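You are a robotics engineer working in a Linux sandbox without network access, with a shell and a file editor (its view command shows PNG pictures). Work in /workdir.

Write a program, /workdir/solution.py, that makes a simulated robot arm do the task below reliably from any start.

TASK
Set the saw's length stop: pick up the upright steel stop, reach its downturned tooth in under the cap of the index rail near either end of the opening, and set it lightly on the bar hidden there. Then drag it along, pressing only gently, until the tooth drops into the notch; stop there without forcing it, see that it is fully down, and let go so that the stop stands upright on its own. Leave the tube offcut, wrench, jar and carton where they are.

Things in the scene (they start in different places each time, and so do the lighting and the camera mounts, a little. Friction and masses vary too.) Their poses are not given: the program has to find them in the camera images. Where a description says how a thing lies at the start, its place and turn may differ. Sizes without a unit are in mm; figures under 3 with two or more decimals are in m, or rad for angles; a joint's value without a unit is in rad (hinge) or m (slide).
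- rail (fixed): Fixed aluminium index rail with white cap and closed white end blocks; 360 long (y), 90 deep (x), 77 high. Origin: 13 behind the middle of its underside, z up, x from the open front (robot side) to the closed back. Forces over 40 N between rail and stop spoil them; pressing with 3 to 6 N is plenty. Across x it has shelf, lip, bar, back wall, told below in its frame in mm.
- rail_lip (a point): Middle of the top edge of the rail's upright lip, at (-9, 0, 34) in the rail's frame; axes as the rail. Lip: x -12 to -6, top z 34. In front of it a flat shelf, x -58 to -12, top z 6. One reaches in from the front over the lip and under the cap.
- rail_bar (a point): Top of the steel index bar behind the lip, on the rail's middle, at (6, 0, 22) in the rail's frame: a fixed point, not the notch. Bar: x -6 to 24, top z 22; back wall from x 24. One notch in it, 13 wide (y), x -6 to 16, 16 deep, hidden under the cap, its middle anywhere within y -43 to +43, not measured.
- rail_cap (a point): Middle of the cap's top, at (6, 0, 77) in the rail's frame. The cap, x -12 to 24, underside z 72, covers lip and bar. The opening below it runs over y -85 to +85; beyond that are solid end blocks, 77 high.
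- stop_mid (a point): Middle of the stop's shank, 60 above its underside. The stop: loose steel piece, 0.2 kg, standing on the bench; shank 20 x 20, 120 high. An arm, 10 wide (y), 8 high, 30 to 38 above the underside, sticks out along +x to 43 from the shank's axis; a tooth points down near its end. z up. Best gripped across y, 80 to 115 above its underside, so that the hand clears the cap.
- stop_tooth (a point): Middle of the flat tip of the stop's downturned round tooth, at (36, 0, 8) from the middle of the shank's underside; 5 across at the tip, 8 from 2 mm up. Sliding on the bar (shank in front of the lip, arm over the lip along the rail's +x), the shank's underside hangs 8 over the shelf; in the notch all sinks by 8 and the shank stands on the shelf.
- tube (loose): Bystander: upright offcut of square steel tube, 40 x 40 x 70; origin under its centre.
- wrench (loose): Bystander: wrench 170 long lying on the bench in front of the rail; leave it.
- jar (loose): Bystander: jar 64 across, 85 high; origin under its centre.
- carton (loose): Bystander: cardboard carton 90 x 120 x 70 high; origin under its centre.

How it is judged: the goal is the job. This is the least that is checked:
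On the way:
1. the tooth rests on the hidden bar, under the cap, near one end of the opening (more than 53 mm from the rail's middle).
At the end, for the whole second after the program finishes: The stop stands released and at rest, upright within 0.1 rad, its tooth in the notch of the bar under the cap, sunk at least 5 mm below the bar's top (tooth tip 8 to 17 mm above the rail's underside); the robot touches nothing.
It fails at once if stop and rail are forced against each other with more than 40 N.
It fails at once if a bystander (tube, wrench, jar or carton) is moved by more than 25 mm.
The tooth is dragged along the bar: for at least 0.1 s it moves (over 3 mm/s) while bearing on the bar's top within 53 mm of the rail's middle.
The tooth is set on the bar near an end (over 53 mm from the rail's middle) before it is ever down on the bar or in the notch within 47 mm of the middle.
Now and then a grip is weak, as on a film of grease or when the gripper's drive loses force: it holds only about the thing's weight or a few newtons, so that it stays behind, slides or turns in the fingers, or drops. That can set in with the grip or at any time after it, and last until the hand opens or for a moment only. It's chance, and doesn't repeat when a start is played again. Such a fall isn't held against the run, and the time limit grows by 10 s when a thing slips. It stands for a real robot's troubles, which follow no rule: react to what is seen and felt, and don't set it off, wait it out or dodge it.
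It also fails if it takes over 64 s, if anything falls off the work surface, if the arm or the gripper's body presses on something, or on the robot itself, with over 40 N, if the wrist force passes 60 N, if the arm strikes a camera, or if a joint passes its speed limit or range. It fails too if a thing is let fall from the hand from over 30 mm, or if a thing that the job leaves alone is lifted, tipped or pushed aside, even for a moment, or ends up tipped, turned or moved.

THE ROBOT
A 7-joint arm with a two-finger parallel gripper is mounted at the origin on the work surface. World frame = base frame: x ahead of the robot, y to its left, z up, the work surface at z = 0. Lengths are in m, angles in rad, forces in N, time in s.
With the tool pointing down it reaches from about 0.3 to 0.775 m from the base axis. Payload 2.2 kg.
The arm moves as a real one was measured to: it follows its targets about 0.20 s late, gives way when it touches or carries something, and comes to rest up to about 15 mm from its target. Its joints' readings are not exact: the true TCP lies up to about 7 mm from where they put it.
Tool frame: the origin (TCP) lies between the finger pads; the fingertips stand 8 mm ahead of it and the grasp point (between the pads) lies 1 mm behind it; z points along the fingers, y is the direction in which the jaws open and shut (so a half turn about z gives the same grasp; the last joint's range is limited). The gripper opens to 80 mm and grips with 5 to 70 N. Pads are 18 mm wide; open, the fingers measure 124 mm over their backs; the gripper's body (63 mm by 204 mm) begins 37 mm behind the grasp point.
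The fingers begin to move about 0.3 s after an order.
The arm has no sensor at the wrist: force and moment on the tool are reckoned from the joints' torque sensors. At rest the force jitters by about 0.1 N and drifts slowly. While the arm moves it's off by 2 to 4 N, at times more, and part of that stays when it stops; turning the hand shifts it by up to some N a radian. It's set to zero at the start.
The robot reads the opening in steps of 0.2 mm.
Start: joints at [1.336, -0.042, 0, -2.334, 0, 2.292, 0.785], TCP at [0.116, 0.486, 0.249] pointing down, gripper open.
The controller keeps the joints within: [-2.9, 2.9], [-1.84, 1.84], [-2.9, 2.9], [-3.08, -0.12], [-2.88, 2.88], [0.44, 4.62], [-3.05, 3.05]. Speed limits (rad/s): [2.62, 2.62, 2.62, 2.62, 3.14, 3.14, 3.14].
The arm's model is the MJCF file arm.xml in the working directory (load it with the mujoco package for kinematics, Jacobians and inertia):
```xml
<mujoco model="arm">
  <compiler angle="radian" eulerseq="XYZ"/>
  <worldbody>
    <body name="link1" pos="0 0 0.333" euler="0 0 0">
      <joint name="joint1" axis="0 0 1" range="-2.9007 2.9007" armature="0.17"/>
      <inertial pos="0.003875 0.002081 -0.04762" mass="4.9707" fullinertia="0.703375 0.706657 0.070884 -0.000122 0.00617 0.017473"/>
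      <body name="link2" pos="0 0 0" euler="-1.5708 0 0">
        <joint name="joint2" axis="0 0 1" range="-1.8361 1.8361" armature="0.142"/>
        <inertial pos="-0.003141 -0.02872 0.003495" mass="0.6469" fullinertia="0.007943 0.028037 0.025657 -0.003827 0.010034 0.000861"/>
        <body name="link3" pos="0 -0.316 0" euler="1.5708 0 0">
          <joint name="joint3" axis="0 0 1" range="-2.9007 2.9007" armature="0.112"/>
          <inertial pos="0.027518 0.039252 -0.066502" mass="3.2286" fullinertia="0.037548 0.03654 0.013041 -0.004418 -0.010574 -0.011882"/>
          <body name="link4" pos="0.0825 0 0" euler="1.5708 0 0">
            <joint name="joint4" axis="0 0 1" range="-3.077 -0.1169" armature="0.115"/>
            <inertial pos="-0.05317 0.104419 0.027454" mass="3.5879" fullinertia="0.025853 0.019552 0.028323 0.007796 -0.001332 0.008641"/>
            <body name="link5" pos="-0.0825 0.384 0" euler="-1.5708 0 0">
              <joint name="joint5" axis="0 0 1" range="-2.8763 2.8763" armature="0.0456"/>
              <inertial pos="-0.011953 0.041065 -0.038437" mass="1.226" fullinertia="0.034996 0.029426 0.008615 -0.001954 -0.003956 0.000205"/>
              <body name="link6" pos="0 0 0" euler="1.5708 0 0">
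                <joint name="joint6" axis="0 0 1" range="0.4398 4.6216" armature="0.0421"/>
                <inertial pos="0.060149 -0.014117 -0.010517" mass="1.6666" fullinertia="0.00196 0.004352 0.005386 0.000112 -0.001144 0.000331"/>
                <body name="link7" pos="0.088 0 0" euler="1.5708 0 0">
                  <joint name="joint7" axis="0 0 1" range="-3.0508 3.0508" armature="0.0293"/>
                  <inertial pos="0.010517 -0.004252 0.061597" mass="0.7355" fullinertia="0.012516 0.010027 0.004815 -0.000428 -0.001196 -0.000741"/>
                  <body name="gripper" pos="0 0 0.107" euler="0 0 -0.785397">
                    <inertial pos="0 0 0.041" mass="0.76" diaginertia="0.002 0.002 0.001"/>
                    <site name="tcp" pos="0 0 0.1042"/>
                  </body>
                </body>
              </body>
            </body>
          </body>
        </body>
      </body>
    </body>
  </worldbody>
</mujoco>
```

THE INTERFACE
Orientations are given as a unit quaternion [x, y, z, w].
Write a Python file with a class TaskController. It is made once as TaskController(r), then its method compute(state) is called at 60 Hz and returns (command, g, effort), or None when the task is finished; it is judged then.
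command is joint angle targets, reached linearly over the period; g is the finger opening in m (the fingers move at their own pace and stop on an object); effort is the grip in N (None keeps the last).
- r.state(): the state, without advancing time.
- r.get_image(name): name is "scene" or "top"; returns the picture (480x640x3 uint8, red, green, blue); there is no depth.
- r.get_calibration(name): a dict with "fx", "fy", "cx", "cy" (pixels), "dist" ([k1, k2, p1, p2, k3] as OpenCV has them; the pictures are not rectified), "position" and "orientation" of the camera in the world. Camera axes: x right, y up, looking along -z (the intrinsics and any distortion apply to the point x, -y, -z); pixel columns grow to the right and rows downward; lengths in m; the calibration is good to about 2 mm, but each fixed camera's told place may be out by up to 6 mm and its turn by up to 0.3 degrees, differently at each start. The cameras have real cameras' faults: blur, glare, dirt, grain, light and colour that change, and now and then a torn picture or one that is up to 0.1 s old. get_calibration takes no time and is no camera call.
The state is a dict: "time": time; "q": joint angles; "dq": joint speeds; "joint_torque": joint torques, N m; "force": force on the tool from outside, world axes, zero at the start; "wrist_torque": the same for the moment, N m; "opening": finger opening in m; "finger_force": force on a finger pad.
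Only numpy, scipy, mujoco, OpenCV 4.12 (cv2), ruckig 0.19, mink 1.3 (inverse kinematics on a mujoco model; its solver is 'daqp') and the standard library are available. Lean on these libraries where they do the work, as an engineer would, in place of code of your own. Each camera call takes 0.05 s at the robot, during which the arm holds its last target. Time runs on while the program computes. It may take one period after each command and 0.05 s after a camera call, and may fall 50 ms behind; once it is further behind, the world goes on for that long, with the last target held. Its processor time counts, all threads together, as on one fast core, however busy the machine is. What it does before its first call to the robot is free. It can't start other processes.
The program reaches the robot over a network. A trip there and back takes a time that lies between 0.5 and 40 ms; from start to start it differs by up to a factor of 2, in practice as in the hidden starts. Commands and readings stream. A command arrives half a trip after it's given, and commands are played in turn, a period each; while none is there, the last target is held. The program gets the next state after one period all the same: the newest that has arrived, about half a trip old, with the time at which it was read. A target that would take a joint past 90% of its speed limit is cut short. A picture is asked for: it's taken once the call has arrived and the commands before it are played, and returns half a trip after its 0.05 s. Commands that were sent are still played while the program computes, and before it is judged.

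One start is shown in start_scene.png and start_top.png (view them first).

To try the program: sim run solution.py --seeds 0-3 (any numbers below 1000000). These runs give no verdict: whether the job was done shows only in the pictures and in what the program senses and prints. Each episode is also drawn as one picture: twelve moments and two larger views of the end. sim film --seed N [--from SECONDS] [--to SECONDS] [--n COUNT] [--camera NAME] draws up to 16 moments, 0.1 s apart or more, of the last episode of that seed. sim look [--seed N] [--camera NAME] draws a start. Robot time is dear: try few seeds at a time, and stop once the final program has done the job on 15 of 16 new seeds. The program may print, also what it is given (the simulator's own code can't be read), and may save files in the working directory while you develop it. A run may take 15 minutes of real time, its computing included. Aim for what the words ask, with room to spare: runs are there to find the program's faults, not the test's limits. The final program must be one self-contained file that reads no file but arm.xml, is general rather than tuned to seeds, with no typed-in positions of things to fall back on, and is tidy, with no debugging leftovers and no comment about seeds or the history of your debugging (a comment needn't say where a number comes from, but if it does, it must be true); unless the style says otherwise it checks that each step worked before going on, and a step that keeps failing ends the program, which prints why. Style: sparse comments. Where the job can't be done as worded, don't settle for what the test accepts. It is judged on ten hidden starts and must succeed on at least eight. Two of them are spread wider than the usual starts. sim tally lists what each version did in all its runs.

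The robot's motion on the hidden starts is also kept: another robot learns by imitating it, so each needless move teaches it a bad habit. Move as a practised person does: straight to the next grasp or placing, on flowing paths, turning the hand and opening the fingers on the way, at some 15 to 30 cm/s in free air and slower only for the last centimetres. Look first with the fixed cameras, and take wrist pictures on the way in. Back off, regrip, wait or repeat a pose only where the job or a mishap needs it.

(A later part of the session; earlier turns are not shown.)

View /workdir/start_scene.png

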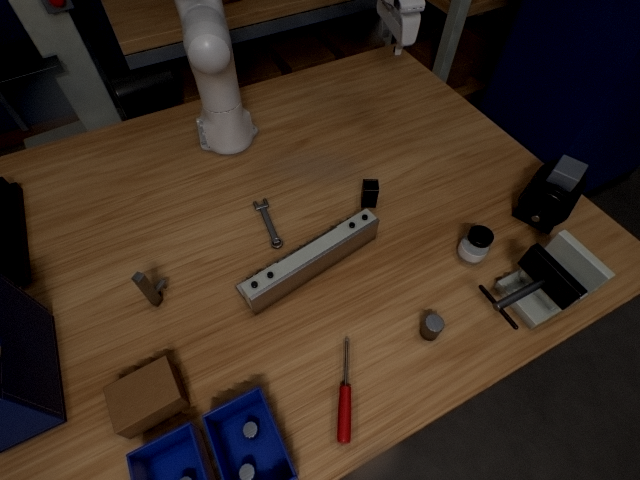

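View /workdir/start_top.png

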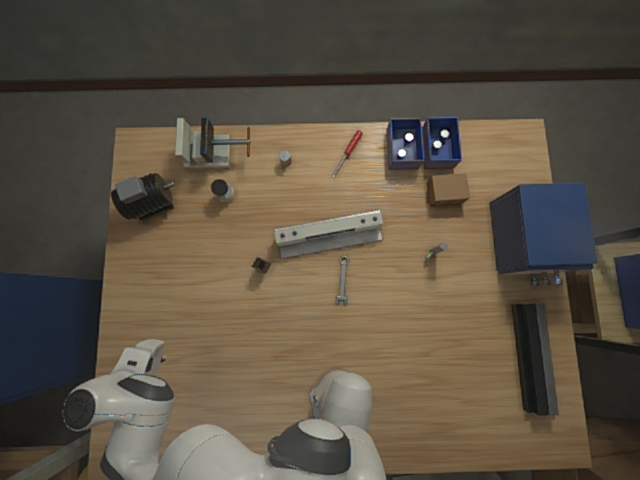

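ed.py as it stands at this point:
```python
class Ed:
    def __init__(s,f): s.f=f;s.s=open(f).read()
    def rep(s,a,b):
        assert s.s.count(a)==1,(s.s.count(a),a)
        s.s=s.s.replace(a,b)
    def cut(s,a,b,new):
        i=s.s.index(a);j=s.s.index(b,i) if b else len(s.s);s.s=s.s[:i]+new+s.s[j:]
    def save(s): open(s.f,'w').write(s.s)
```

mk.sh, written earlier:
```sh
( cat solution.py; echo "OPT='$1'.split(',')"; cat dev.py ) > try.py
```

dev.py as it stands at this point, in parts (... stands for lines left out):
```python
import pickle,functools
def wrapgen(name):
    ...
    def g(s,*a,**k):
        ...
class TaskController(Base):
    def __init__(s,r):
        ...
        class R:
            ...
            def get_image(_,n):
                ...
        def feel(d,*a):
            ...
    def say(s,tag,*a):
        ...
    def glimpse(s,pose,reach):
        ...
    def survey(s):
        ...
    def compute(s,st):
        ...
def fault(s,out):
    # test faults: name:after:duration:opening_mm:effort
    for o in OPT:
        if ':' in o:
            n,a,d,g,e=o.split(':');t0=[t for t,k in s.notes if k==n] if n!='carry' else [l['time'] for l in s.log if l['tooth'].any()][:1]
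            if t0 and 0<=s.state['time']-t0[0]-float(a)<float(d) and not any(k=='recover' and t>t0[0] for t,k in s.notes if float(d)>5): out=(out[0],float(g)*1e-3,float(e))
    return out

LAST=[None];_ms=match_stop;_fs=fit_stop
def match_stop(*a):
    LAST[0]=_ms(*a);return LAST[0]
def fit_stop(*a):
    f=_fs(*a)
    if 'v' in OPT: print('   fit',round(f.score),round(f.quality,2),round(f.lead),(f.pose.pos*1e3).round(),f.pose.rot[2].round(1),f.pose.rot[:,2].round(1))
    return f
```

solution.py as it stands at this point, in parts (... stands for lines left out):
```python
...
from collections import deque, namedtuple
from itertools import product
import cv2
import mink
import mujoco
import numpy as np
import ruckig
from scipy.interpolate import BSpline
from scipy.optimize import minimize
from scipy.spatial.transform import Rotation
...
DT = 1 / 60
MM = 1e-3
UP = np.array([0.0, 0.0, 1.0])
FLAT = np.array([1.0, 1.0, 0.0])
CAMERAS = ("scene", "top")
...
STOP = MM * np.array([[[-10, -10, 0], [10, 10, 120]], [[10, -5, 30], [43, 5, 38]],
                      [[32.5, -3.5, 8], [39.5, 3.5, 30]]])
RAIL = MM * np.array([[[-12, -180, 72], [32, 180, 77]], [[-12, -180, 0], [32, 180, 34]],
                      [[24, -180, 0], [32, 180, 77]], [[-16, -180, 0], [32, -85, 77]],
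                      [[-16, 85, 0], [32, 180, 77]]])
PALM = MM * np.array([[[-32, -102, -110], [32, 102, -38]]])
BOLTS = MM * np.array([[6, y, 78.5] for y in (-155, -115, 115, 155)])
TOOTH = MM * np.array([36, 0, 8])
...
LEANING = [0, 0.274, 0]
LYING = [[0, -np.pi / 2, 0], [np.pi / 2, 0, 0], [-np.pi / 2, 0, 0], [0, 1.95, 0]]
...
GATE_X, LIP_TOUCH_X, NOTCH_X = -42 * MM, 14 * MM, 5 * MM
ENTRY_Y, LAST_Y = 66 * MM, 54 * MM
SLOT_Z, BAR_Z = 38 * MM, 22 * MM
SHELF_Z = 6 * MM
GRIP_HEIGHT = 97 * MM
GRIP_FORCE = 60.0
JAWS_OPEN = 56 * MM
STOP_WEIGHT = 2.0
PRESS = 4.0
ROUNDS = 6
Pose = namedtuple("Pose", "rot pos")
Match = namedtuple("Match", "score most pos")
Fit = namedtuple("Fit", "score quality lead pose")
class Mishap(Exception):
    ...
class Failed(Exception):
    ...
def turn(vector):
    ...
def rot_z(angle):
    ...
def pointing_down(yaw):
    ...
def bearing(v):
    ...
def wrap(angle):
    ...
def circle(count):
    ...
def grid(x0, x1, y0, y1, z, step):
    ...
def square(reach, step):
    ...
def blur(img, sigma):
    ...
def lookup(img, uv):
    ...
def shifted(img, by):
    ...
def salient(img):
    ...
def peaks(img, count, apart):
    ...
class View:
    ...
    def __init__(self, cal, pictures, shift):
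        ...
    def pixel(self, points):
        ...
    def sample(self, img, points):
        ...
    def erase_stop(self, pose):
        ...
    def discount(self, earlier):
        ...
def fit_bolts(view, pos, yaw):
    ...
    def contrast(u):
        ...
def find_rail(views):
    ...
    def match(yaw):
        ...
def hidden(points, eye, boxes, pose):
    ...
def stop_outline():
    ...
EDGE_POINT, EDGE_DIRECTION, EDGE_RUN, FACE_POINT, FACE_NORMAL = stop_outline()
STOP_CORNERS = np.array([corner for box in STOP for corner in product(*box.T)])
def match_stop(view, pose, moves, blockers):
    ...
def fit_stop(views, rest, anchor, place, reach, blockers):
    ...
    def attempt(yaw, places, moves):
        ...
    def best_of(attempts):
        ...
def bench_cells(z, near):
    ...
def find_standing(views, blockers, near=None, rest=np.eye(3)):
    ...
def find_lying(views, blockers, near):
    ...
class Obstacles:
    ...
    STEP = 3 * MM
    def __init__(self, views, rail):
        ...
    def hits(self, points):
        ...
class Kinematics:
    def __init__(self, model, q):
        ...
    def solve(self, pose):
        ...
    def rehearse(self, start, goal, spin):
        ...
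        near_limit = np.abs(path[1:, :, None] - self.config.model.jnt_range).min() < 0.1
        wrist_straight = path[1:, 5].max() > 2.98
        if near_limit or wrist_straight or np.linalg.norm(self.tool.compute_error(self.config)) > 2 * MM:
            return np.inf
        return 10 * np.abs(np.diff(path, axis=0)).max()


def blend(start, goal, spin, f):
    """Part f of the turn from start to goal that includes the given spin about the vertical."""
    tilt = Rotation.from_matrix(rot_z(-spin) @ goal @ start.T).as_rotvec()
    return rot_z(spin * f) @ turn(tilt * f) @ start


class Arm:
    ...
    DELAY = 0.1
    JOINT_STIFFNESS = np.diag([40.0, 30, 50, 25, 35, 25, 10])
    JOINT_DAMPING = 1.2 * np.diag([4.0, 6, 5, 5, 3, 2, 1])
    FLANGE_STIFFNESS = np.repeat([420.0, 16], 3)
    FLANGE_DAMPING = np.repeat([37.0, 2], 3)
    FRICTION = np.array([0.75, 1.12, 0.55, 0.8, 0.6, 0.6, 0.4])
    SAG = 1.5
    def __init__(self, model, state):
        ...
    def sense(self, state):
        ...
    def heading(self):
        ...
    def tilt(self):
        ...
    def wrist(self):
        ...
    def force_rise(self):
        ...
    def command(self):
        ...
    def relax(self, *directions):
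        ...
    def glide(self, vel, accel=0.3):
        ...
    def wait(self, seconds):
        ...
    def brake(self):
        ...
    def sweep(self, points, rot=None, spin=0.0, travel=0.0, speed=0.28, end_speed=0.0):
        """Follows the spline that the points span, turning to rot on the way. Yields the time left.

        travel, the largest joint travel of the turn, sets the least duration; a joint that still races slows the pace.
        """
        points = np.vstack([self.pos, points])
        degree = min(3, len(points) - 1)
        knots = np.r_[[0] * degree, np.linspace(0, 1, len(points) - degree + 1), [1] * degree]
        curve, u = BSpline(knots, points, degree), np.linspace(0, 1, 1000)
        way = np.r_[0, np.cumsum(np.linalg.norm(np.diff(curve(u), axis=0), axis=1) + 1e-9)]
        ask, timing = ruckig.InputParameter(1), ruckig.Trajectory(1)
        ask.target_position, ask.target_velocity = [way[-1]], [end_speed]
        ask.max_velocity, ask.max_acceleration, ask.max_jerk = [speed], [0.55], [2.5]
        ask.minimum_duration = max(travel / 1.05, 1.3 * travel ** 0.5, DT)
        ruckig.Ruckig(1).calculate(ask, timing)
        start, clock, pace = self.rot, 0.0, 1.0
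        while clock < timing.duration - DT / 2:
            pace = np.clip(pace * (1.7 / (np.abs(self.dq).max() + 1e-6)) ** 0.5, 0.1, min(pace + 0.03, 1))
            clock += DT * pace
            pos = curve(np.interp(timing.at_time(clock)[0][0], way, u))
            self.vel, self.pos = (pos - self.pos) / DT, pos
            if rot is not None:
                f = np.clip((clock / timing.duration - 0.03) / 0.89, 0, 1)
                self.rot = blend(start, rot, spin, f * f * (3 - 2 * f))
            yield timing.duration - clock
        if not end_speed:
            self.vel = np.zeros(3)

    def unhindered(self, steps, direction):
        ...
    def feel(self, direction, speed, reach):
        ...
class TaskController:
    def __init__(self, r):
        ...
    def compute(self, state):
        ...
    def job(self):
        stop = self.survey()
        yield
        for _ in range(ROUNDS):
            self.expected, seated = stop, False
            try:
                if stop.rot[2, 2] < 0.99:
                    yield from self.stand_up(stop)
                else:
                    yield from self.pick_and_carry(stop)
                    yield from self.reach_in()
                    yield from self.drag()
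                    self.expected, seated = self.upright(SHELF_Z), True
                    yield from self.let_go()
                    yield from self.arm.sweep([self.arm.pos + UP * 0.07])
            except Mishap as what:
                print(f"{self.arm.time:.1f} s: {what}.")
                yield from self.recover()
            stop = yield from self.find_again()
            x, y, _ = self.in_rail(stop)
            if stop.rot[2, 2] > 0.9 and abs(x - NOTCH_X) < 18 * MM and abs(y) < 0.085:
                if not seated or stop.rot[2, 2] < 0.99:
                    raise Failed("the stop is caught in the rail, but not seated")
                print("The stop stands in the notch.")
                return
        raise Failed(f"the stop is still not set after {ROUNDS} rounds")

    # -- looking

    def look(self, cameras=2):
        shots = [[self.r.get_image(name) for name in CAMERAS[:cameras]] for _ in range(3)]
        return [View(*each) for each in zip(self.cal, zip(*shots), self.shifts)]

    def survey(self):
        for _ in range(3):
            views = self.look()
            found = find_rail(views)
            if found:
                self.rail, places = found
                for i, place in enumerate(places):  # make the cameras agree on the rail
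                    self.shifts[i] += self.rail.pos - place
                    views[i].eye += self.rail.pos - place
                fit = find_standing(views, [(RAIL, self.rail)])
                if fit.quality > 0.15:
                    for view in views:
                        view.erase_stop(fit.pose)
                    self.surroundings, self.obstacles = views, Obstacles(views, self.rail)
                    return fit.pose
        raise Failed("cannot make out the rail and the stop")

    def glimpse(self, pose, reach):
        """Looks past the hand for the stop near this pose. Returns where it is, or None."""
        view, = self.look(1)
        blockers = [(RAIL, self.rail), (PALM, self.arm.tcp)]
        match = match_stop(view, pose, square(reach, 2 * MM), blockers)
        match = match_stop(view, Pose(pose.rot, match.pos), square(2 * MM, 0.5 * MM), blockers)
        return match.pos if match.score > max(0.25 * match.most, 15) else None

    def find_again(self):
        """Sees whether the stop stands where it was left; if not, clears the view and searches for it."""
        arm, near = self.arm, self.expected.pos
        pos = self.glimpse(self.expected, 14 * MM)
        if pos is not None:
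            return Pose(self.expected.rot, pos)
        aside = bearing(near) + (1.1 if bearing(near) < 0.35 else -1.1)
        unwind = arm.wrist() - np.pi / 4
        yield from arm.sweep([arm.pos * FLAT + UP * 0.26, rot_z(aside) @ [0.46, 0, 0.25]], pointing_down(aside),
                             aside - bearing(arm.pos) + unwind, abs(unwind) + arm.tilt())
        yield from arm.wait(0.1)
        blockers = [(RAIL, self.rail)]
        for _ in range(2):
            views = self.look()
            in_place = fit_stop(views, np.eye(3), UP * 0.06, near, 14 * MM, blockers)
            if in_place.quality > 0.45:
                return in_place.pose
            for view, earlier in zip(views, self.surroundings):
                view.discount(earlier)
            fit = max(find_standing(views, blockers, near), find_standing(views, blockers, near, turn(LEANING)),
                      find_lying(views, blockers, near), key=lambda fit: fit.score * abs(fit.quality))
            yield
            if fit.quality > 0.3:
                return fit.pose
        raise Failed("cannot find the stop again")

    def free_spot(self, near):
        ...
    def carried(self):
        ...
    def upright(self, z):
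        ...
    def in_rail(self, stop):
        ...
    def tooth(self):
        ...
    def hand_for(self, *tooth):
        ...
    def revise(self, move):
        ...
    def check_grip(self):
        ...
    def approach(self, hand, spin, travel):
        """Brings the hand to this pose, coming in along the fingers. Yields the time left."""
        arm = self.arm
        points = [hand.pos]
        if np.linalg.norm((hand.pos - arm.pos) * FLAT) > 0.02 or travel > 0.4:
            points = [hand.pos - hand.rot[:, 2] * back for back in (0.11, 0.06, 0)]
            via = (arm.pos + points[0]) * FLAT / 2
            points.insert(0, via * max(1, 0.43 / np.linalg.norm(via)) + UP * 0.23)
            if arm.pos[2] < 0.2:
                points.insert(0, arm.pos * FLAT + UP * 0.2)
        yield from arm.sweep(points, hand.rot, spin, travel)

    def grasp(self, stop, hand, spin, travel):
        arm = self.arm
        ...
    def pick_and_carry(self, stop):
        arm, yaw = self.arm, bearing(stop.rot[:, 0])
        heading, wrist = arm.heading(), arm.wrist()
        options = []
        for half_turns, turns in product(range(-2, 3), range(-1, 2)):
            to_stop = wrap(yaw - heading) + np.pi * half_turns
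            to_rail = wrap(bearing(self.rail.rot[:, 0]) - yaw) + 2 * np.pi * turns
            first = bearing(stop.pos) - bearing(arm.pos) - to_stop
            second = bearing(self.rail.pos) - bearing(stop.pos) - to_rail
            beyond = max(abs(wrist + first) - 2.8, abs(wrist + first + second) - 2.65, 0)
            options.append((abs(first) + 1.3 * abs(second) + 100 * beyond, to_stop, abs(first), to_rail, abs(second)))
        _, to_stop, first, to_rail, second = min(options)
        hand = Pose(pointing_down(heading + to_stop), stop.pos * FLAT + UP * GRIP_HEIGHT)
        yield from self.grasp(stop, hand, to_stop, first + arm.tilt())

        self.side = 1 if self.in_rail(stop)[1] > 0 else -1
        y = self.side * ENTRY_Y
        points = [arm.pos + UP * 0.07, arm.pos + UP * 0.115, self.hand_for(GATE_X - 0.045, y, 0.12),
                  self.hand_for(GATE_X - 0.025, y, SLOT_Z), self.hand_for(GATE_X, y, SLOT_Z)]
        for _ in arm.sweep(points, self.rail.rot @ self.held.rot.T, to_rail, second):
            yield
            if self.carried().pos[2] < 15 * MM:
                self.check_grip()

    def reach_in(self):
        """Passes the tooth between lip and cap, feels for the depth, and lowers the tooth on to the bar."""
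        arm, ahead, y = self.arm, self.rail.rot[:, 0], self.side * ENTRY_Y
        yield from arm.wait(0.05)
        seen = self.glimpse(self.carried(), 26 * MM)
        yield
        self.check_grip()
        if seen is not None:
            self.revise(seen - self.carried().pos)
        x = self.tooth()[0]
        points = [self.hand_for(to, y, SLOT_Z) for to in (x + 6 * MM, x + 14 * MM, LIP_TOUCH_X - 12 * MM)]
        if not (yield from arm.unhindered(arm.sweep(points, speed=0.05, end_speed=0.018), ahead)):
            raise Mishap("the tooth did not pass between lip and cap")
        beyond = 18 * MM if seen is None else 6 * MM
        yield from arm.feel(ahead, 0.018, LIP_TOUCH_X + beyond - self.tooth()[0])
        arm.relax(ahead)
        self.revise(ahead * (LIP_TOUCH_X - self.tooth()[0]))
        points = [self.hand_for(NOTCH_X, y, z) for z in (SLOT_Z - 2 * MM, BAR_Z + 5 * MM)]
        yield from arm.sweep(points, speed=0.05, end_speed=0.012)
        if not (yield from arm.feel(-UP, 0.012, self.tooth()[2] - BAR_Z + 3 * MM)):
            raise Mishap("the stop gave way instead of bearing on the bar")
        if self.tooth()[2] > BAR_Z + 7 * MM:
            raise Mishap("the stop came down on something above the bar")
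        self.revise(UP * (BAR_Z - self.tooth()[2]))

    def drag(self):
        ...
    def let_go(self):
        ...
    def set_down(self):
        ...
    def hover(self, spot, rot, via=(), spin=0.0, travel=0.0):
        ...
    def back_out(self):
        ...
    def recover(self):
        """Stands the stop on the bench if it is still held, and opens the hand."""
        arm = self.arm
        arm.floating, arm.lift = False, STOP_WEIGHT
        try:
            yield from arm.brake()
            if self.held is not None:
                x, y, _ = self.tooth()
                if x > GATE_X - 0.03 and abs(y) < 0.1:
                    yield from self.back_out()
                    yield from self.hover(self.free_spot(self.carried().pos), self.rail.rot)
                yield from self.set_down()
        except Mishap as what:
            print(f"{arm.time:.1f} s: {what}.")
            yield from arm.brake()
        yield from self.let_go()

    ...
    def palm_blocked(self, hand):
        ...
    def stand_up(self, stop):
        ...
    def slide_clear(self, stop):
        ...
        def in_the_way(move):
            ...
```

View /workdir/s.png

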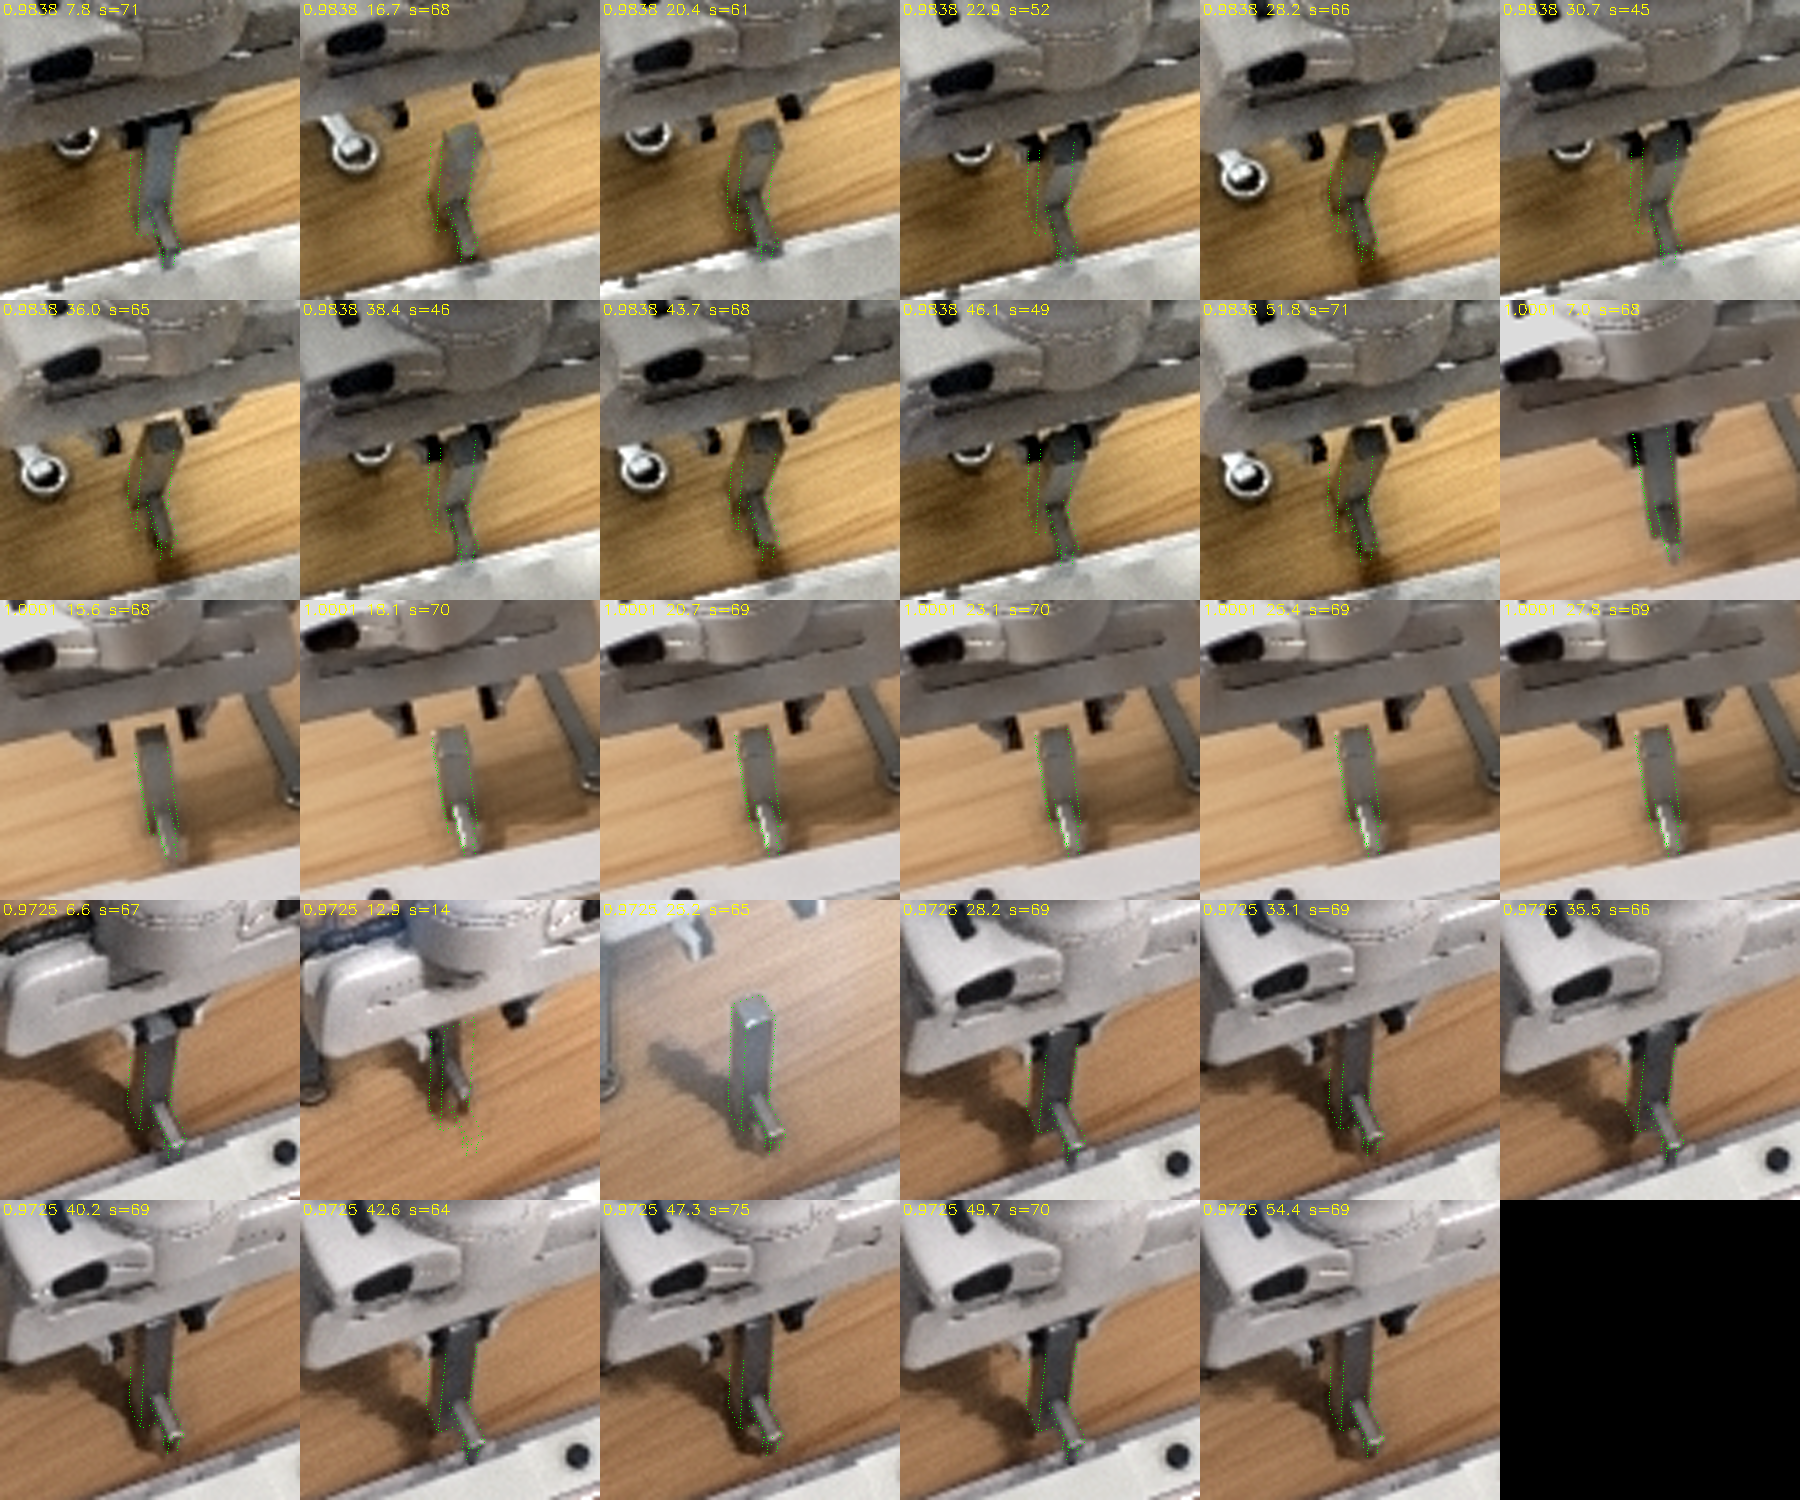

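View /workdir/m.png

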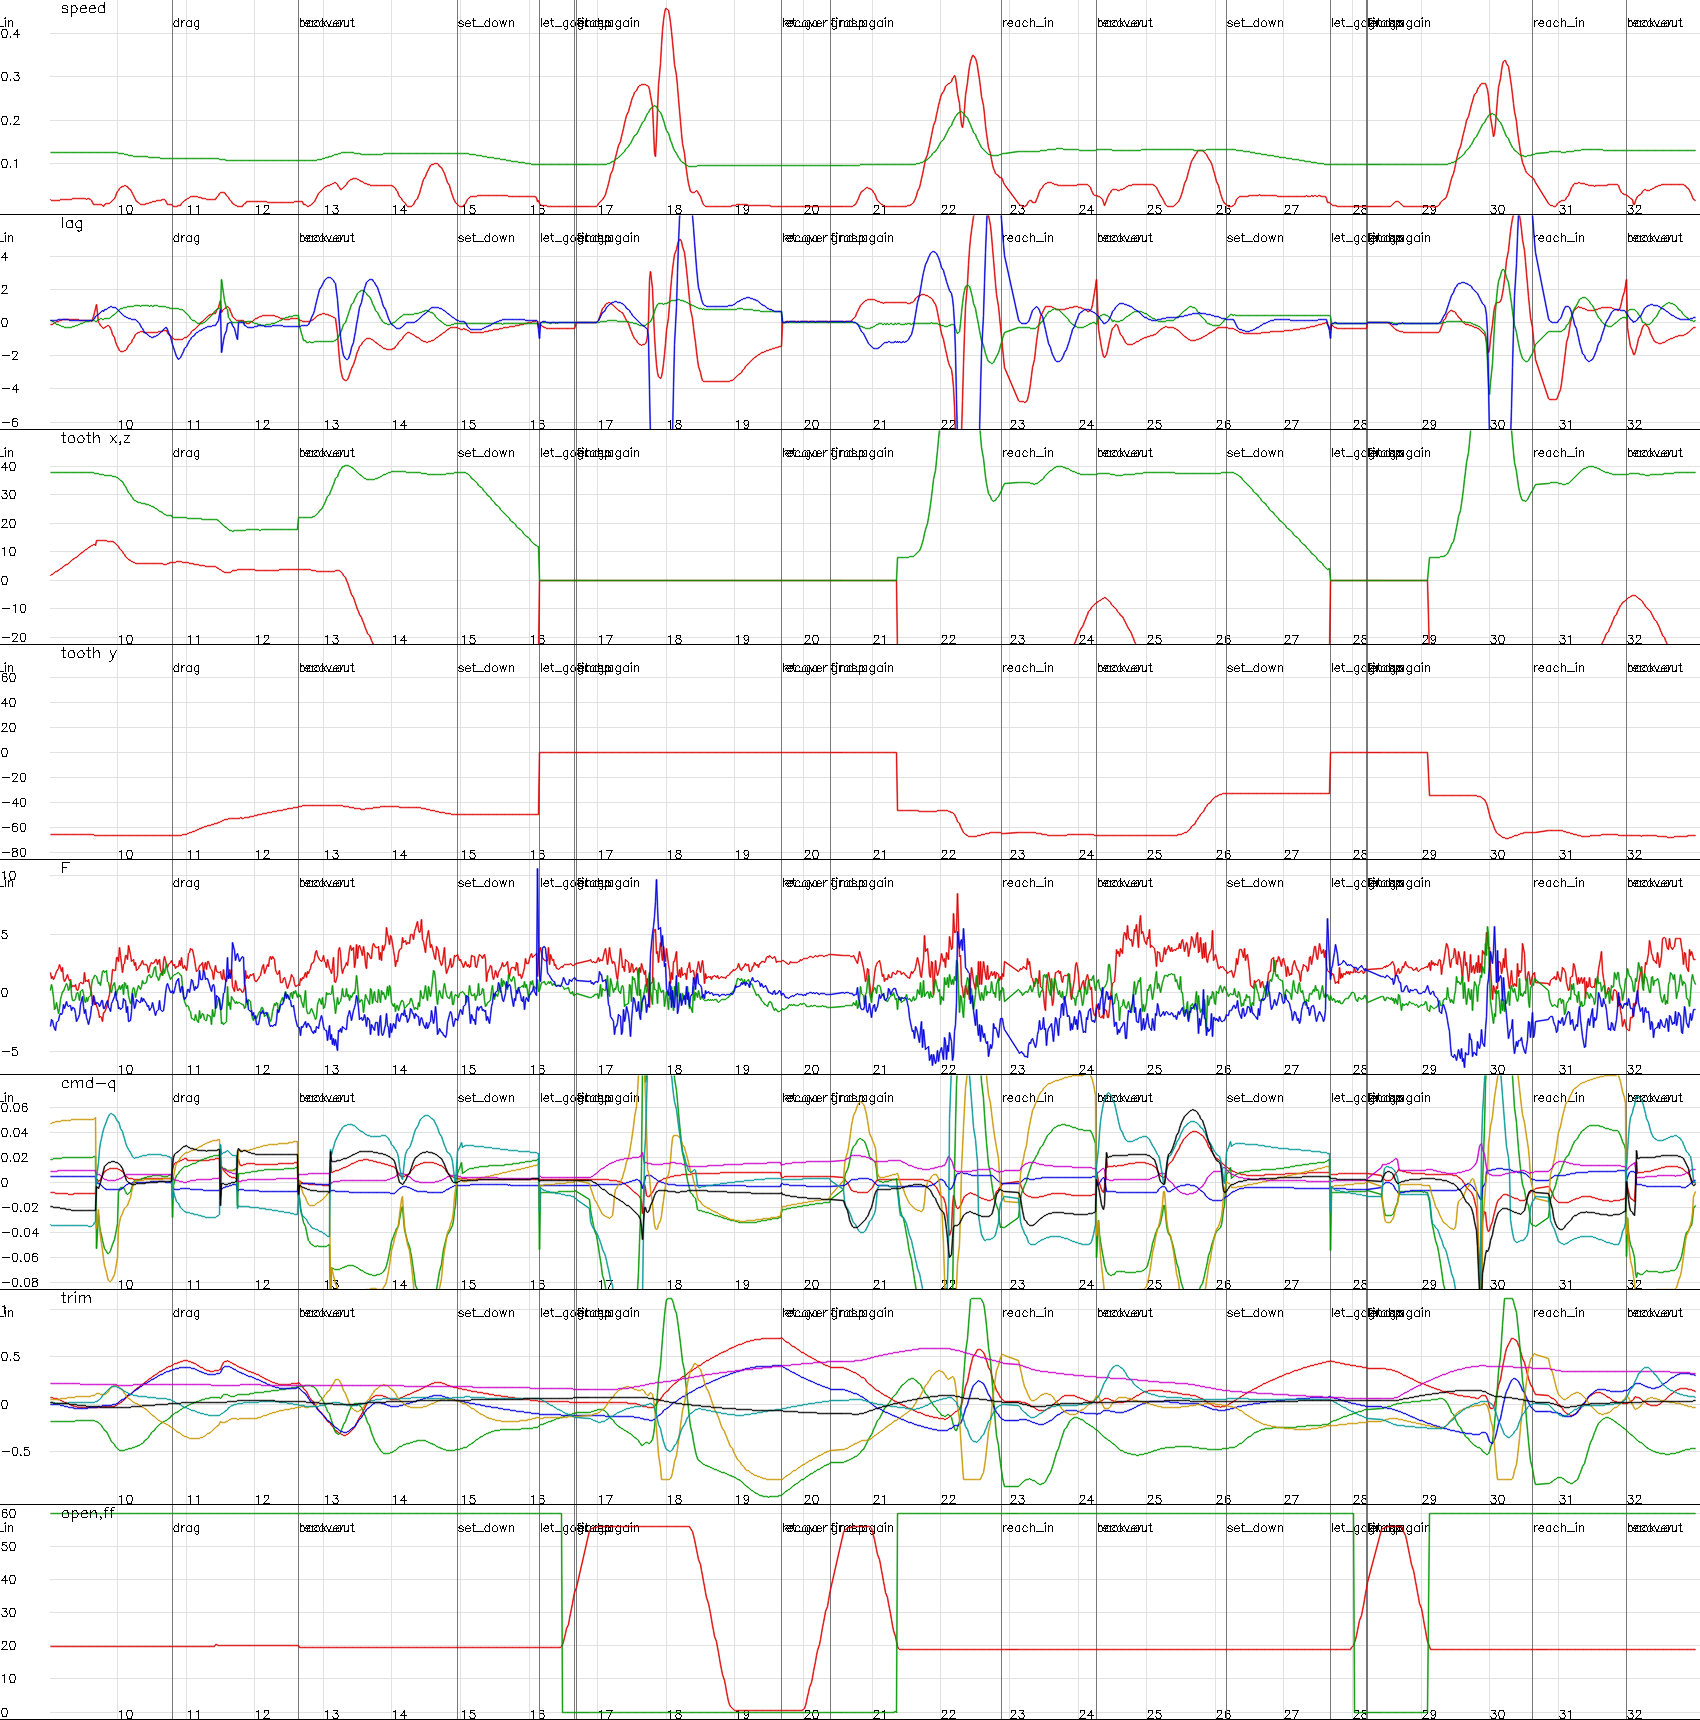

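```bash
cd /workdir; python3 - <<'E'
from ed import Ed
e=Ed('solution.py');rep=e.rep;cut=e.cut
rep('''def blend(''','''def plan_path(points, speed):
    """Samples the spline that the points span. Returns the samples and the way to each, lengthened in bends."""
    degree = min(3, len(points) - 1)
    knots = np.r_[[0] * degree, np.linspace(0, 1, len(points) - degree + 1), [1] * degree]
    samples = BSpline(knots, points, degree)(np.linspace(0, 1, 2000))
    steps = np.diff(samples, axis=0)
    ds = np.linalg.norm(steps, axis=1) + 1e-12
    bend = np.linalg.norm(np.gradient(steps / ds[:, None], axis=0), axis=1) / ds
    limit, ramp = np.clip(1.0 / (bend + 1e-9), 1e-4, speed ** 2), 2 * 0.6 * np.cumsum(ds)
    limit = np.minimum(np.minimum.accumulate(limit - ramp) + ramp,
                       np.minimum.accumulate((limit + ramp)[::-1])[::-1] - ramp)
    return samples, np.r_[0, np.cumsum(ds * speed / np.sqrt(limit))]


def blend(''')
cut("        points = np.vstack([self.pos, points])","        ask, timing","        samples, way = plan_path(np.vstack([self.pos, points]), speed)\n")
rep("pos = curve(np.interp(timing.at_time(clock)[0][0], way, u))","pos = np.array([np.interp(timing.at_time(clock)[0][0], way, axis) for axis in samples.T])")
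rep("""                if stop.rot[2, 2] < 0.99:
                    yield from self.stand_up""","""                if stop.rot[2, 2] < 0.9:
                    yield from self.stand_up""")
rep("stop = yield from self.find_again()","stop = yield from self.find_again(seated)")
cut("    def glimpse","        aside = ",'''    def glimpse(self, poses, reach, quality):
        """Looks past the hand for the stop near one of these poses. Returns its pose, or None."""
        view, = self.look(1)
        blockers = [(RAIL, self.rail), (PALM, self.arm.tcp)]
        found = []
        for rot, pos in poses:
            pos = match_stop(view, Pose(rot, pos), square(reach, 2 * MM), blockers).pos
            found.append((match_stop(view, Pose(rot, pos), square(2 * MM, 0.5 * MM), blockers), rot))
        match, rot = max(found, key=lambda each: each[0].score / each[0].most)
        return Pose(rot, match.pos) if match.score > max(quality * match.most, 15) else None

    def find_again(self, seated):
        """Sees whether the stop is where it was left; if not, clears the view and searches for it."""
        arm, (rot, near) = self.arm, self.expected
        poses = [Pose(rot, near)]
        if not seated and rot[2, 2] > 0.9:
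            rot = rot_z(bearing(rot[:, 0]))
            poses = [Pose(rot, near * FLAT), Pose(rot @ turn(LEANING), near * FLAT + UP * 3 * MM)]
        stop = self.glimpse(poses, 14 * MM, 0.25) if seated else self.glimpse(poses, 22 * MM, 0.42)
        if stop:
            return stop
''')
rep("            if in_place.quality > 0.45:","            if seated and in_place.quality > 0.4:")
rep("""            in_place = fit_stop(views, np.eye(3), UP * 0.06, near, 14 * MM, blockers)
            if seated and in_place.quality > 0.4:
                return in_place.pose
""","""            if seated:
                fit = fit_stop(views, np.eye(3), UP * 0.06, near, 14 * MM, blockers)
                if fit.quality > 0.35:
                    return fit.pose
""")
rep("seen = self.glimpse(self.carried(), 26 * MM)","seen = self.glimpse([self.carried()], 26 * MM, 0.25)")
rep("""        if seen is not None:
            self.revise(seen - self""","""        if seen:
            self.revise(seen.pos - self""")
rep("18 * MM if seen is None else 6 * MM","6 * MM if seen else 18 * MM")
rep("LIP_TOUCH_X - 12 * MM","LIP_TOUCH_X - 14 * MM")
cut("        if self.tooth()[2] > BAR_Z + 7","    def drag",'''        early = self.tooth()[2] - BAR_Z
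        if early < 9 * MM:
            self.revise(-UP * early)
        if early > 4.5 * MM:
            raise Mishap("the tooth came down too early")

''')
cut("        points = [hand.pos]\n","        yield from arm.sweep(points, hand.rot",'''        points = [hand.pos - hand.rot[:, 2] * back for back in (0.11, 0.06, 0)]
        if np.linalg.norm((hand.pos - arm.pos) * FLAT) < 0.06 and travel < 0.8:
            points = points[1:]
        else:
            via = (arm.pos + points[0]) * FLAT / 2
            points.insert(0, via * max(1, 0.43 / np.linalg.norm(via)) + UP * 0.23)
            if arm.pos[2] < 0.2:
                points.insert(0, arm.pos * FLAT + UP * 0.2)
''')
rep("""        hand = Pose(pointing_down(heading + to_stop), stop.pos * FLAT + UP * GRIP_HEIGHT)
""","""        hand = Pose(stop.rot @ pointing_down(heading + to_stop - yaw), stop.pos + stop.rot[:, 2] * GRIP_HEIGHT)
""")
cut("        points = [arm.pos + UP * 0.07,","        for _ in arm.sweep(points, self.rail.rot",'''        lane = np.linspace(arm.pos, self.hand_for(GATE_X - 0.03, y, SLOT_Z), 30)[:, None] + 0.065 * circle(16)
        rise = 0.125 if self.obstacles.hits(lane.reshape(-1, 3) * FLAT + UP * 0.025) else 0.05
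        points = [arm.pos + UP * 0.65 * rise, arm.pos + UP * rise, self.hand_for(GATE_X - 0.035, y, rise),
                  self.hand_for(GATE_X - 0.02, y, SLOT_Z), self.hand_for(GATE_X, y, SLOT_Z)]
''')
rep("< -0.105)","< -0.115)")
rep('''        """Stands the stop on the bench if it is still held, and opens the hand."""''','''        """Stands the stop on the bench if it is still held; opens the hand and lifts it clear."""''')
rep("""            yield from arm.brake()
        yield from self.let_go()
""","""            yield from arm.brake()
        yield from self.let_go()
        yield from arm.sweep([arm.pos + UP * max(0.165 - arm.pos[2], 0.01)])
""")
e.save()
e=Ed('dev.py');e.cut("    def glimpse","    def survey",'''    def glimpse(s,poses,reach,q):
        del ALL[:];r=Base.glimpse(s,poses,reach,q);ms=ALL[1::2];i=int(np.argmax([m.score/m.most for m in ms]));m=ms[i];pose=poses[i]
        s.say('glimpse',[(round(m.score),round(float(m.score/m.most),2)) for m in ms],(m.pos-pose.pos)@s.rail.rot*1e3)
        s.looks.append((len(s.pics),tuple(pose),(m.score,m.pos),tuple(s.arm.tcp),s.state['opening']));return r
''')
e.rep("LAST=[None];","ALL=[];");e.rep("LAST[0]=_ms(*a);return LAST[0]","ALL.append(_ms(*a));return ALL[-1]");e.rep("k=='recover' and","k=='let_go' and");e.save()
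E
sh mk.sh grease,drag:0.6:99:0:5; sim run try.py --seeds 18,19 | grep -v -e 'done'
sh mk.sh grease,carry:0.5:99:0:5; sim run try.py --seeds 20,21 | grep -v -e 'done'
```

```text
seed 18: ran (33.02 s, 0.23 s of it while the program computed)
  peaks (forces smoothed over 0.04 s; joint_speed as a share of its limit): {'wrist_N': 4.04, 'joint_speed': 0.31}
  printed:
    0.00 rail [678.9  69.5   0. ] -0.15 stop [ 301.8 -340.4    0. ] -1.01
    7.78 glimpse [(72, 0.58)] [ 4.2 -0.9  0. ]
    9.81 feel [ 1. -0.  0.] True [ 12.7 -66.5  37.4]
    10.91 feel [-0. -0. -1.] True [  6.3 -66.3  22.9]
    11.86 feel [-0. -0. -1.] True [  3.5 -52.4  17.4]
    12.76 feel [0. 1. 0.] False [  3.7 -43.3  17.7]
    12.8 s: the stop sank in the fingers, not into the notch.
    16.32 feel [-0. -0. -1.] True [-79.7 -49.2  11.9]
    17.81 glimpse [(58, 0.33), (100, 0.67)] [13.2  3.   0. ]
    17.81 found [570.7  38.8   3. ] [-0.3  0.   1. ] [-65.6 -46.2   1. ]
    21.37 glimpse [(65, 0.58)] [-4.1  0.4  0. ]
    23.43 feel [ 1. -0.  0.] True [  9.9 -65.6  37.4]
    24.52 feel [-0. -0. -1.] True [  6.2 -66.3  22.9]
    30.06 feel [-0. -0. -1.] True [ 4.1 41.4 14.3]
    31.54 glimpse [(55, 0.58)] [ 1.  -3.4  0. ]
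    31.54 found [654.  111.6   6. ] [0. 0. 1.] [ 5.2 38.  14. ]
    The stop stands in the notch.
    log 0.9838
seed 19: ran (29.51 s, 0.25 s of it while the program computed)
  peaks (forces smoothed over 0.04 s; joint_speed as a share of its limit): {'wrist_N': 3.96, 'joint_speed': 0.43}
  printed:
    0.00 rail [545.9 -28.7   0. ] -0.16 stop [ 454.1 -314.7    0. ] 1.01
    7.38 glimpse [(69, 0.62)] [-15.2   0.2   0. ]
    9.77 feel [ 1. -0.  0.] True [ 11.1 -66.7  37.1]
    10.98 feel [-0. -0. -1.] True [  6.2 -66.5  22. ]
    12.02 feel [-0. -0. -1.] True [  4.9 -51.1  18.8]
    12.0 s: the stop sank in the fingers, not into the notch.
    15.63 feel [-0. -0. -1.] True [-79.9 -57.8  11.4]
    17.12 glimpse [(69, 0.4), (92, 0.63)] [11.1  3.3  0. ]
    17.12 found [434.  -66.3   3. ] [-0.3  0.   1. ] [-67.9 -54.5   1. ]
    20.64 glimpse [(75, 0.66)] [-12.6   2.6   0. ]
    22.42 feel [ 1. -0.  0.] True [  2.5 -66.   37.5]
    23.57 feel [-0. -0. -1.] True [  6.  -65.8  21.9]
    26.55 feel [-0. -0. -1.] True [  3.9 -13.9  14.1]
    28.03 glimpse [(53, 0.62)] [ 2.6 -3.6  0. ]
    28.03 found [514.1 -41.6   6. ] [0. 0. 1.] [  6.5 -17.5  14. ]
    The stop stands in the notch.
    log 1.0001
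seed 18 drawn, picture: /workdir/pics/film_80_18.png
seed 19 drawn, picture: /workdir/pics/film_80_19.png
2 run
seed 20: ran (28.87 s, 0.24 s of it while the program computed)
  peaks (forces smoothed over 0.04 s; joint_speed as a share of its limit): {'wrist_N': 3.35, 'joint_speed': 0.29}
  printed:
    0.00 rail [555.4  68.    0. ] 0.01 stop [ 482.2 -327.3    0. ] 0.42
    7.53 glimpse [(84, 0.75)] [-2. -4.  0.]
    10.08 feel [1. 0. 0.] False [ 19.9 -65.7  38.1]
    10.73 feel [-0. -0. -1.] True [  7.4 -65.7  28.7]
    10.7 s: the tooth came down too early.
    14.95 feel [-0. -0. -1.] True [ -80.7 -104.9    1.5]
    16.43 glimpse [(84, 0.49), (118, 0.81)] [-10.5   0.6   0. ]
    16.43 found [429.4 -37.8   3. ] [-0.3  0.   1. ] [ -90.3 -104.3    1. ]
    19.48 glimpse [(78, 0.7)] [-7.5 -1.4  0. ]
    21.38 feel [1. 0. 0.] True [  6.4 -66.3  37.5]
    22.55 feel [-0. -0. -1.] True [  6.2 -66.3  22.6]
    25.92 feel [-0. -0. -1.] True [ 4.7 -5.9 14. ]
    27.40 glimpse [(54, 0.64)] [ 0.5 -3.   0. ]
    27.40 found [524.7  58.6   6. ] [0. 0. 1.] [ 5.2 -8.9 14. ]
    The stop stands in the notch.
    log 0.9835
seed 21: ran (27.93 s, 0.35 s of it while the program computed)
  peaks (forces smoothed over 0.04 s; joint_speed as a share of its limit): {'wrist_N': 3.64, 'joint_speed': 0.55}
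  printed:
    0.00 rail [668.7 -11.3   0. ] -0.14 stop [509.8 227.7   0. ] -2.57
    6.47 glimpse [(66, 0.67)] [-10.3   4.6   0. ]
    9.22 feel [ 1. -0.  0.] False [19.8 66.3 38. ]
    9.87 feel [-0. -0. -1.] True [ 7.8 66.1 29.2]
    9.9 s: the tooth came down too early.
    14.02 feel [-0. -0. -1.] True [-80.1  61.3   1.1]
    15.50 glimpse [(69, 0.41), (103, 0.71)] [-9.5 -0.9  0. ]
    15.50 found [553.2  66.6   3. ] [-0.3  0.   1. ] [-88.7  60.4   1. ]
    18.50 glimpse [(70, 0.67)] [-3.8  1.5  0. ]
    20.69 feel [ 1. -0.  0.] True [10.8 66.2 37.2]
    21.82 feel [-0. -0. -1.] True [ 5.9 66.4 22.6]
    24.98 feel [-0. -0. -1.] True [ 4.  12.2 13.9]
    26.46 glimpse [(47, 0.55)] [ 2.1 -3.7  0. ]
    26.46 found [640.3   1.5   6. ] [0. 0. 1.] [ 6.1  8.5 14. ]
    The stop stands in the notch.
    log 0.9725
seed 20 drawn, picture: /workdir/pics/film_82_20.png
seed 21 drawn, picture: /workdir/pics/film_82_21.png
2 run
```

```bash
cd /workdir; python3 - <<'E'
from ed import Ed
e=Ed('solution.py');rep=e.rep;cut=e.cut
rep("""        self.revise(ahead * (LIP_TOUCH_X - self.tooth()[0]))
""","""        doubt = (seen.pos - self.surroundings[0].eye) * FLAT if seen else ahead  # a picture errs along its line of sight
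        self.revise(doubt / (doubt @ ahead) * (LIP_TOUCH_X - self.tooth()[0]))
""")
e.save()
E
sh mk.sh carry:-0.0:0.15:22:60; sim run try.py --seeds 22 | grep -v -e 'done'
sh mk.sh carry:0.0:99:0:5; sim run try.py --seeds 23 | grep -v -e 'done'
sh mk.sh drag:0.8:99:0:5; sim run try.py --seeds 24 | grep -v -e 'done'
sh mk.sh reach_in:0.0:0.12:24:60; sim run try.py --seeds 25 | grep -v -e 'done'
sh mk.sh grease,drag:0.5:0.12:23:60; sim run try.py --seeds 26 | grep -v -e 'done'
sh mk.sh carry:0.3:0.4:40:60; sim run try.py --seeds 27 | grep -v -e 'done'
```

```text
seed 22: ran (34.71 s, 0.24 s of it while the program computed)
  peaks (forces smoothed over 0.04 s; joint_speed as a share of its limit): {'wrist_N': 5.14, 'joint_speed': 0.55}
  printed:
    0.00 rail [673.6  25.3   0. ] 0.06 stop [ 484.8 -392.9    0. ] 2.09
    5.7 s: the grip has gone weak.
    5.93 feel [-0. -0. -1.] True [-230.5 -377.2   24.8]
    7.33 glimpse [(54, 0.52), (38, 0.37)] [-3.6 -1.3  0. ]
    7.33 found [ 481.8 -395.2    0. ] [0. 0. 1.] [-234.1 -378.5    8. ]
    12.24 glimpse [(49, 0.56)] [-19.8   3.6   0. ]
    15.17 feel [1. 0. 0.] False [ 19.8 -66.5  37.9]
    15.80 feel [-0. -0. -1.] True [  6.5 -65.6  27.9]
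    15.8 s: the tooth came down too early.
    19.88 feel [-0. -0. -1.] True [-80.6 -64.2   1.7]
    21.40 glimpse [(67, 0.49), (88, 0.61)] [-8.7 -3.5  0. ]
    21.40 found [552.3 -49.4   3. ] [-0.3  0.   1. ] [-88.5 -67.8   1. ]
    24.41 glimpse [(61, 0.61)] [-3.9  1.2  0. ]
    26.62 feel [1. 0. 0.] True [ 12.  -66.5  37.3]
    28.07 feel [-0. -0. -1.] True [  6.2 -66.4  21.5]
    31.75 feel [-0. -0. -1.] True [ 4.7  1.  14.4]
    33.23 glimpse [(29, 0.38)] [ 1.3 -3.6  0. ]
    33.23 found [643.8  20.9   6. ] [0. 0. 1.] [ 6.1 -2.6 14. ]
    The stop stands in the notch.
    log 0.9837
seed 22 drawn, picture: /workdir/pics/film_83_22.png
1 run
seed 23: ran (21.05 s, 0.23 s of it while the program computed)
  peaks (forces smoothed over 0.04 s; joint_speed as a share of its limit): {'wrist_N': 4.58, 'joint_speed': 0.27}
  printed:
    0.00 rail [643.2  69.8   0. ] -0.14 stop [ 554.3 -228.4    0. ] -1.34
    4.9 s: the grip has gone weak.
    5.22 feel [-0. -0. -1.] True [ -30.  -341.3    7.8]
    6.70 glimpse [(45, 0.79), (33, 0.46)] [-5.1  0.3  0. ]
    6.70 found [ 551.4 -227.6    0. ] [0. 0. 1.] [ -35.1 -341.     8. ]
    10.60 glimpse [(83, 0.73)] [-4.2  0.9  0. ]
    12.80 feel [ 1. -0.  0.] True [ 12.9 -65.5  37.4]
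    13.97 feel [-0. -0. -1.] True [  6.1 -66.2  21.7]
    18.10 feel [-0. -0. -1.] True [ 4.3 12.  14.6]
    19.58 glimpse [(54, 0.61)] [4.5 0.6 0. ]
    19.58 found [618.   86.1   6. ] [0. 0. 1.] [ 8.7 12.6 14. ]
    The stop stands in the notch.
    log 0.9778
seed 23 drawn, picture: /workdir/pics/film_84_23.png
1 run
seed 24: ran (27.92 s, 0.24 s of it while the program computed)
  peaks (forces smoothed over 0.04 s; joint_speed as a share of its limit): {'wrist_N': 3.8, 'joint_speed': 0.48}
  printed:
    0.00 rail [565.2 -75.4   0. ] 0.01 stop [356.9 396.4   0. ] -1.43
    5.54 glimpse [(57, 0.53)] [-15.9  10.6   0. ]
    7.72 feel [1. 0. 0.] True [ 6.6 65.6 37.4]
    8.93 feel [-0. -0. -1.] True [ 6.1 67.2 22.1]
    9.8 s: the grip has gone weak.
    13.70 feel [-0. -0. -1.] True [-80.2 112.8   8.5]
    15.20 glimpse [(96, 0.55), (77, 0.51)] [ 8. -5.  0.]
    15.20 found [456.4  31.7   0. ] [0. 0. 1.] [-72.3 107.7   8. ]
    18.25 glimpse [(65, 0.58)] [-7.   5.5  0. ]
    20.27 feel [1. 0. 0.] True [ 8.  65.5 37.3]
    21.52 feel [-0. -0. -1.] True [ 6.4 67.1 22.9]
    24.97 feel [-0. -0. -1.] True [ 4.5  4.6 13.7]
    26.45 glimpse [(52, 0.58)] [0.  1.5 0. ]
    26.45 found [533.8 -69.4   6. ] [0. 0. 1.] [ 4.6  6.1 14. ]
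    The stop stands in the notch.
    log 0.9852
seed 24 drawn, picture: /workdir/pics/film_85_24.png
1 run
seed 25: ran (23.34 s, 0.23 s of it while the program computed)
  peaks (forces smoothed over 0.04 s; joint_speed as a share of its limit): {'wrist_N': 4.19, 'joint_speed': 0.23}
  printed:
    0.00 rail [672.7 -25.8   0. ] -0.05 stop [508.8 185.3   0. ] 0.03
    5.46 glimpse [(77, 0.7)] [ 0.1 -1.5  0. ]
    6.1 s: the stop slipped out of the fingers.
    7.63 glimpse [(106, 0.73), (75, 0.52)] [-13.5  -0.7   0. ]
    7.63 found [598.7  43.4   0. ] [0. 0. 1.] [-41.3  65.5   8. ]
    11.12 glimpse [(75, 0.68)] [-1.5 -0.1  0. ]
    13.45 feel [ 1. -0.  0.] True [14.6 66.2 37.1]
    14.60 feel [-0. -0. -1.] True [ 6.2 65.6 22.2]
    20.38 feel [-0. -0. -1.] True [  6.4 -46.5  14.3]
    21.87 glimpse [(40, 0.47)] [6.  0.3 0. ]
    21.87 found [646.9 -70.7   6. ] [0. 0. 1.] [ 12.4 -46.2  14. ]
    The stop stands in the notch.
    log 0.9788
seed 25 drawn, picture: /workdir/pics/film_86_25.png
1 run
seed 26: ran (14.54 s, 0.22 s of it while the program computed)
  peaks (forces smoothed over 0.04 s; joint_speed as a share of its limit): {'wrist_N': 3.63, 'joint_speed': 0.46}
  printed:
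    0.00 rail [526.   48.4   0. ] 0.08 stop [ 429.7 -307.5    0. ] -2.48
    7.19 glimpse [(60, 0.6)] [-23.  13.   0.]
    9.10 feel [1. 0. 0.] True [ -3.6 -66.4  36.7]
    10.33 feel [-0. -0. -1.] True [  5.7 -66.1  21.6]
    11.2 s: the grip has gone weak.
    11.4 s: the stop slipped out of the fingers.
    13.07 glimpse [(38, 0.48), (42, 0.62)] [ -7.4 -10.4   0. ]
    13.07 found [492.2 -14.2   3. ] [-0.3  0.   1. ] [ -2.  -59.5   1. ]
    Giving up: the stop is caught in the rail, but not seated.
    log 0.9819
seed 26 drawn, picture: /workdir/pics/film_87_26.png
1 run
seed 27: ran (28.82 s, 0.73 s of it while the program computed)
  peaks (forces smoothed over 0.04 s; joint_speed as a share of its limit): {'wrist_N': 3.6, 'joint_speed': 0.55}
  printed:
    0.00 rail [601.9  53.5   0. ] -0.06 stop [ 434.8 -265.5    0. ] 2.93
    6.2 s: the stop slipped out of the fingers.
    7.79 glimpse [(-16, -0.18), (-32, -0.18)] [-21.8  20.7   0. ]
    11.40 found [ 443.2 -260.2    0. ] [0. 0. 1.] [-173.4 -333.7    8. ]
    16.98 glimpse [(75, 0.64)] [-0.2  3.5  0. ]
    19.24 feel [ 1. -0.  0.] True [ 12.9 -65.6  37.1]
    20.56 feel [-0. -0. -1.] True [  6.4 -66.2  22.7]
    25.88 feel [-0. -0. -1.] True [ 4.5 36.  14. ]
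    27.36 glimpse [(43, 0.5)] [ 3.6 -1.3  0. ]
    27.36 found [576.2  89.7   6. ] [0. 0. 1.] [ 8.1 34.7 14. ]
    The stop stands in the notch.
    log 0.9901
seed 27 drawn, picture: /workdir/pics/film_88_27.png
1 run
```

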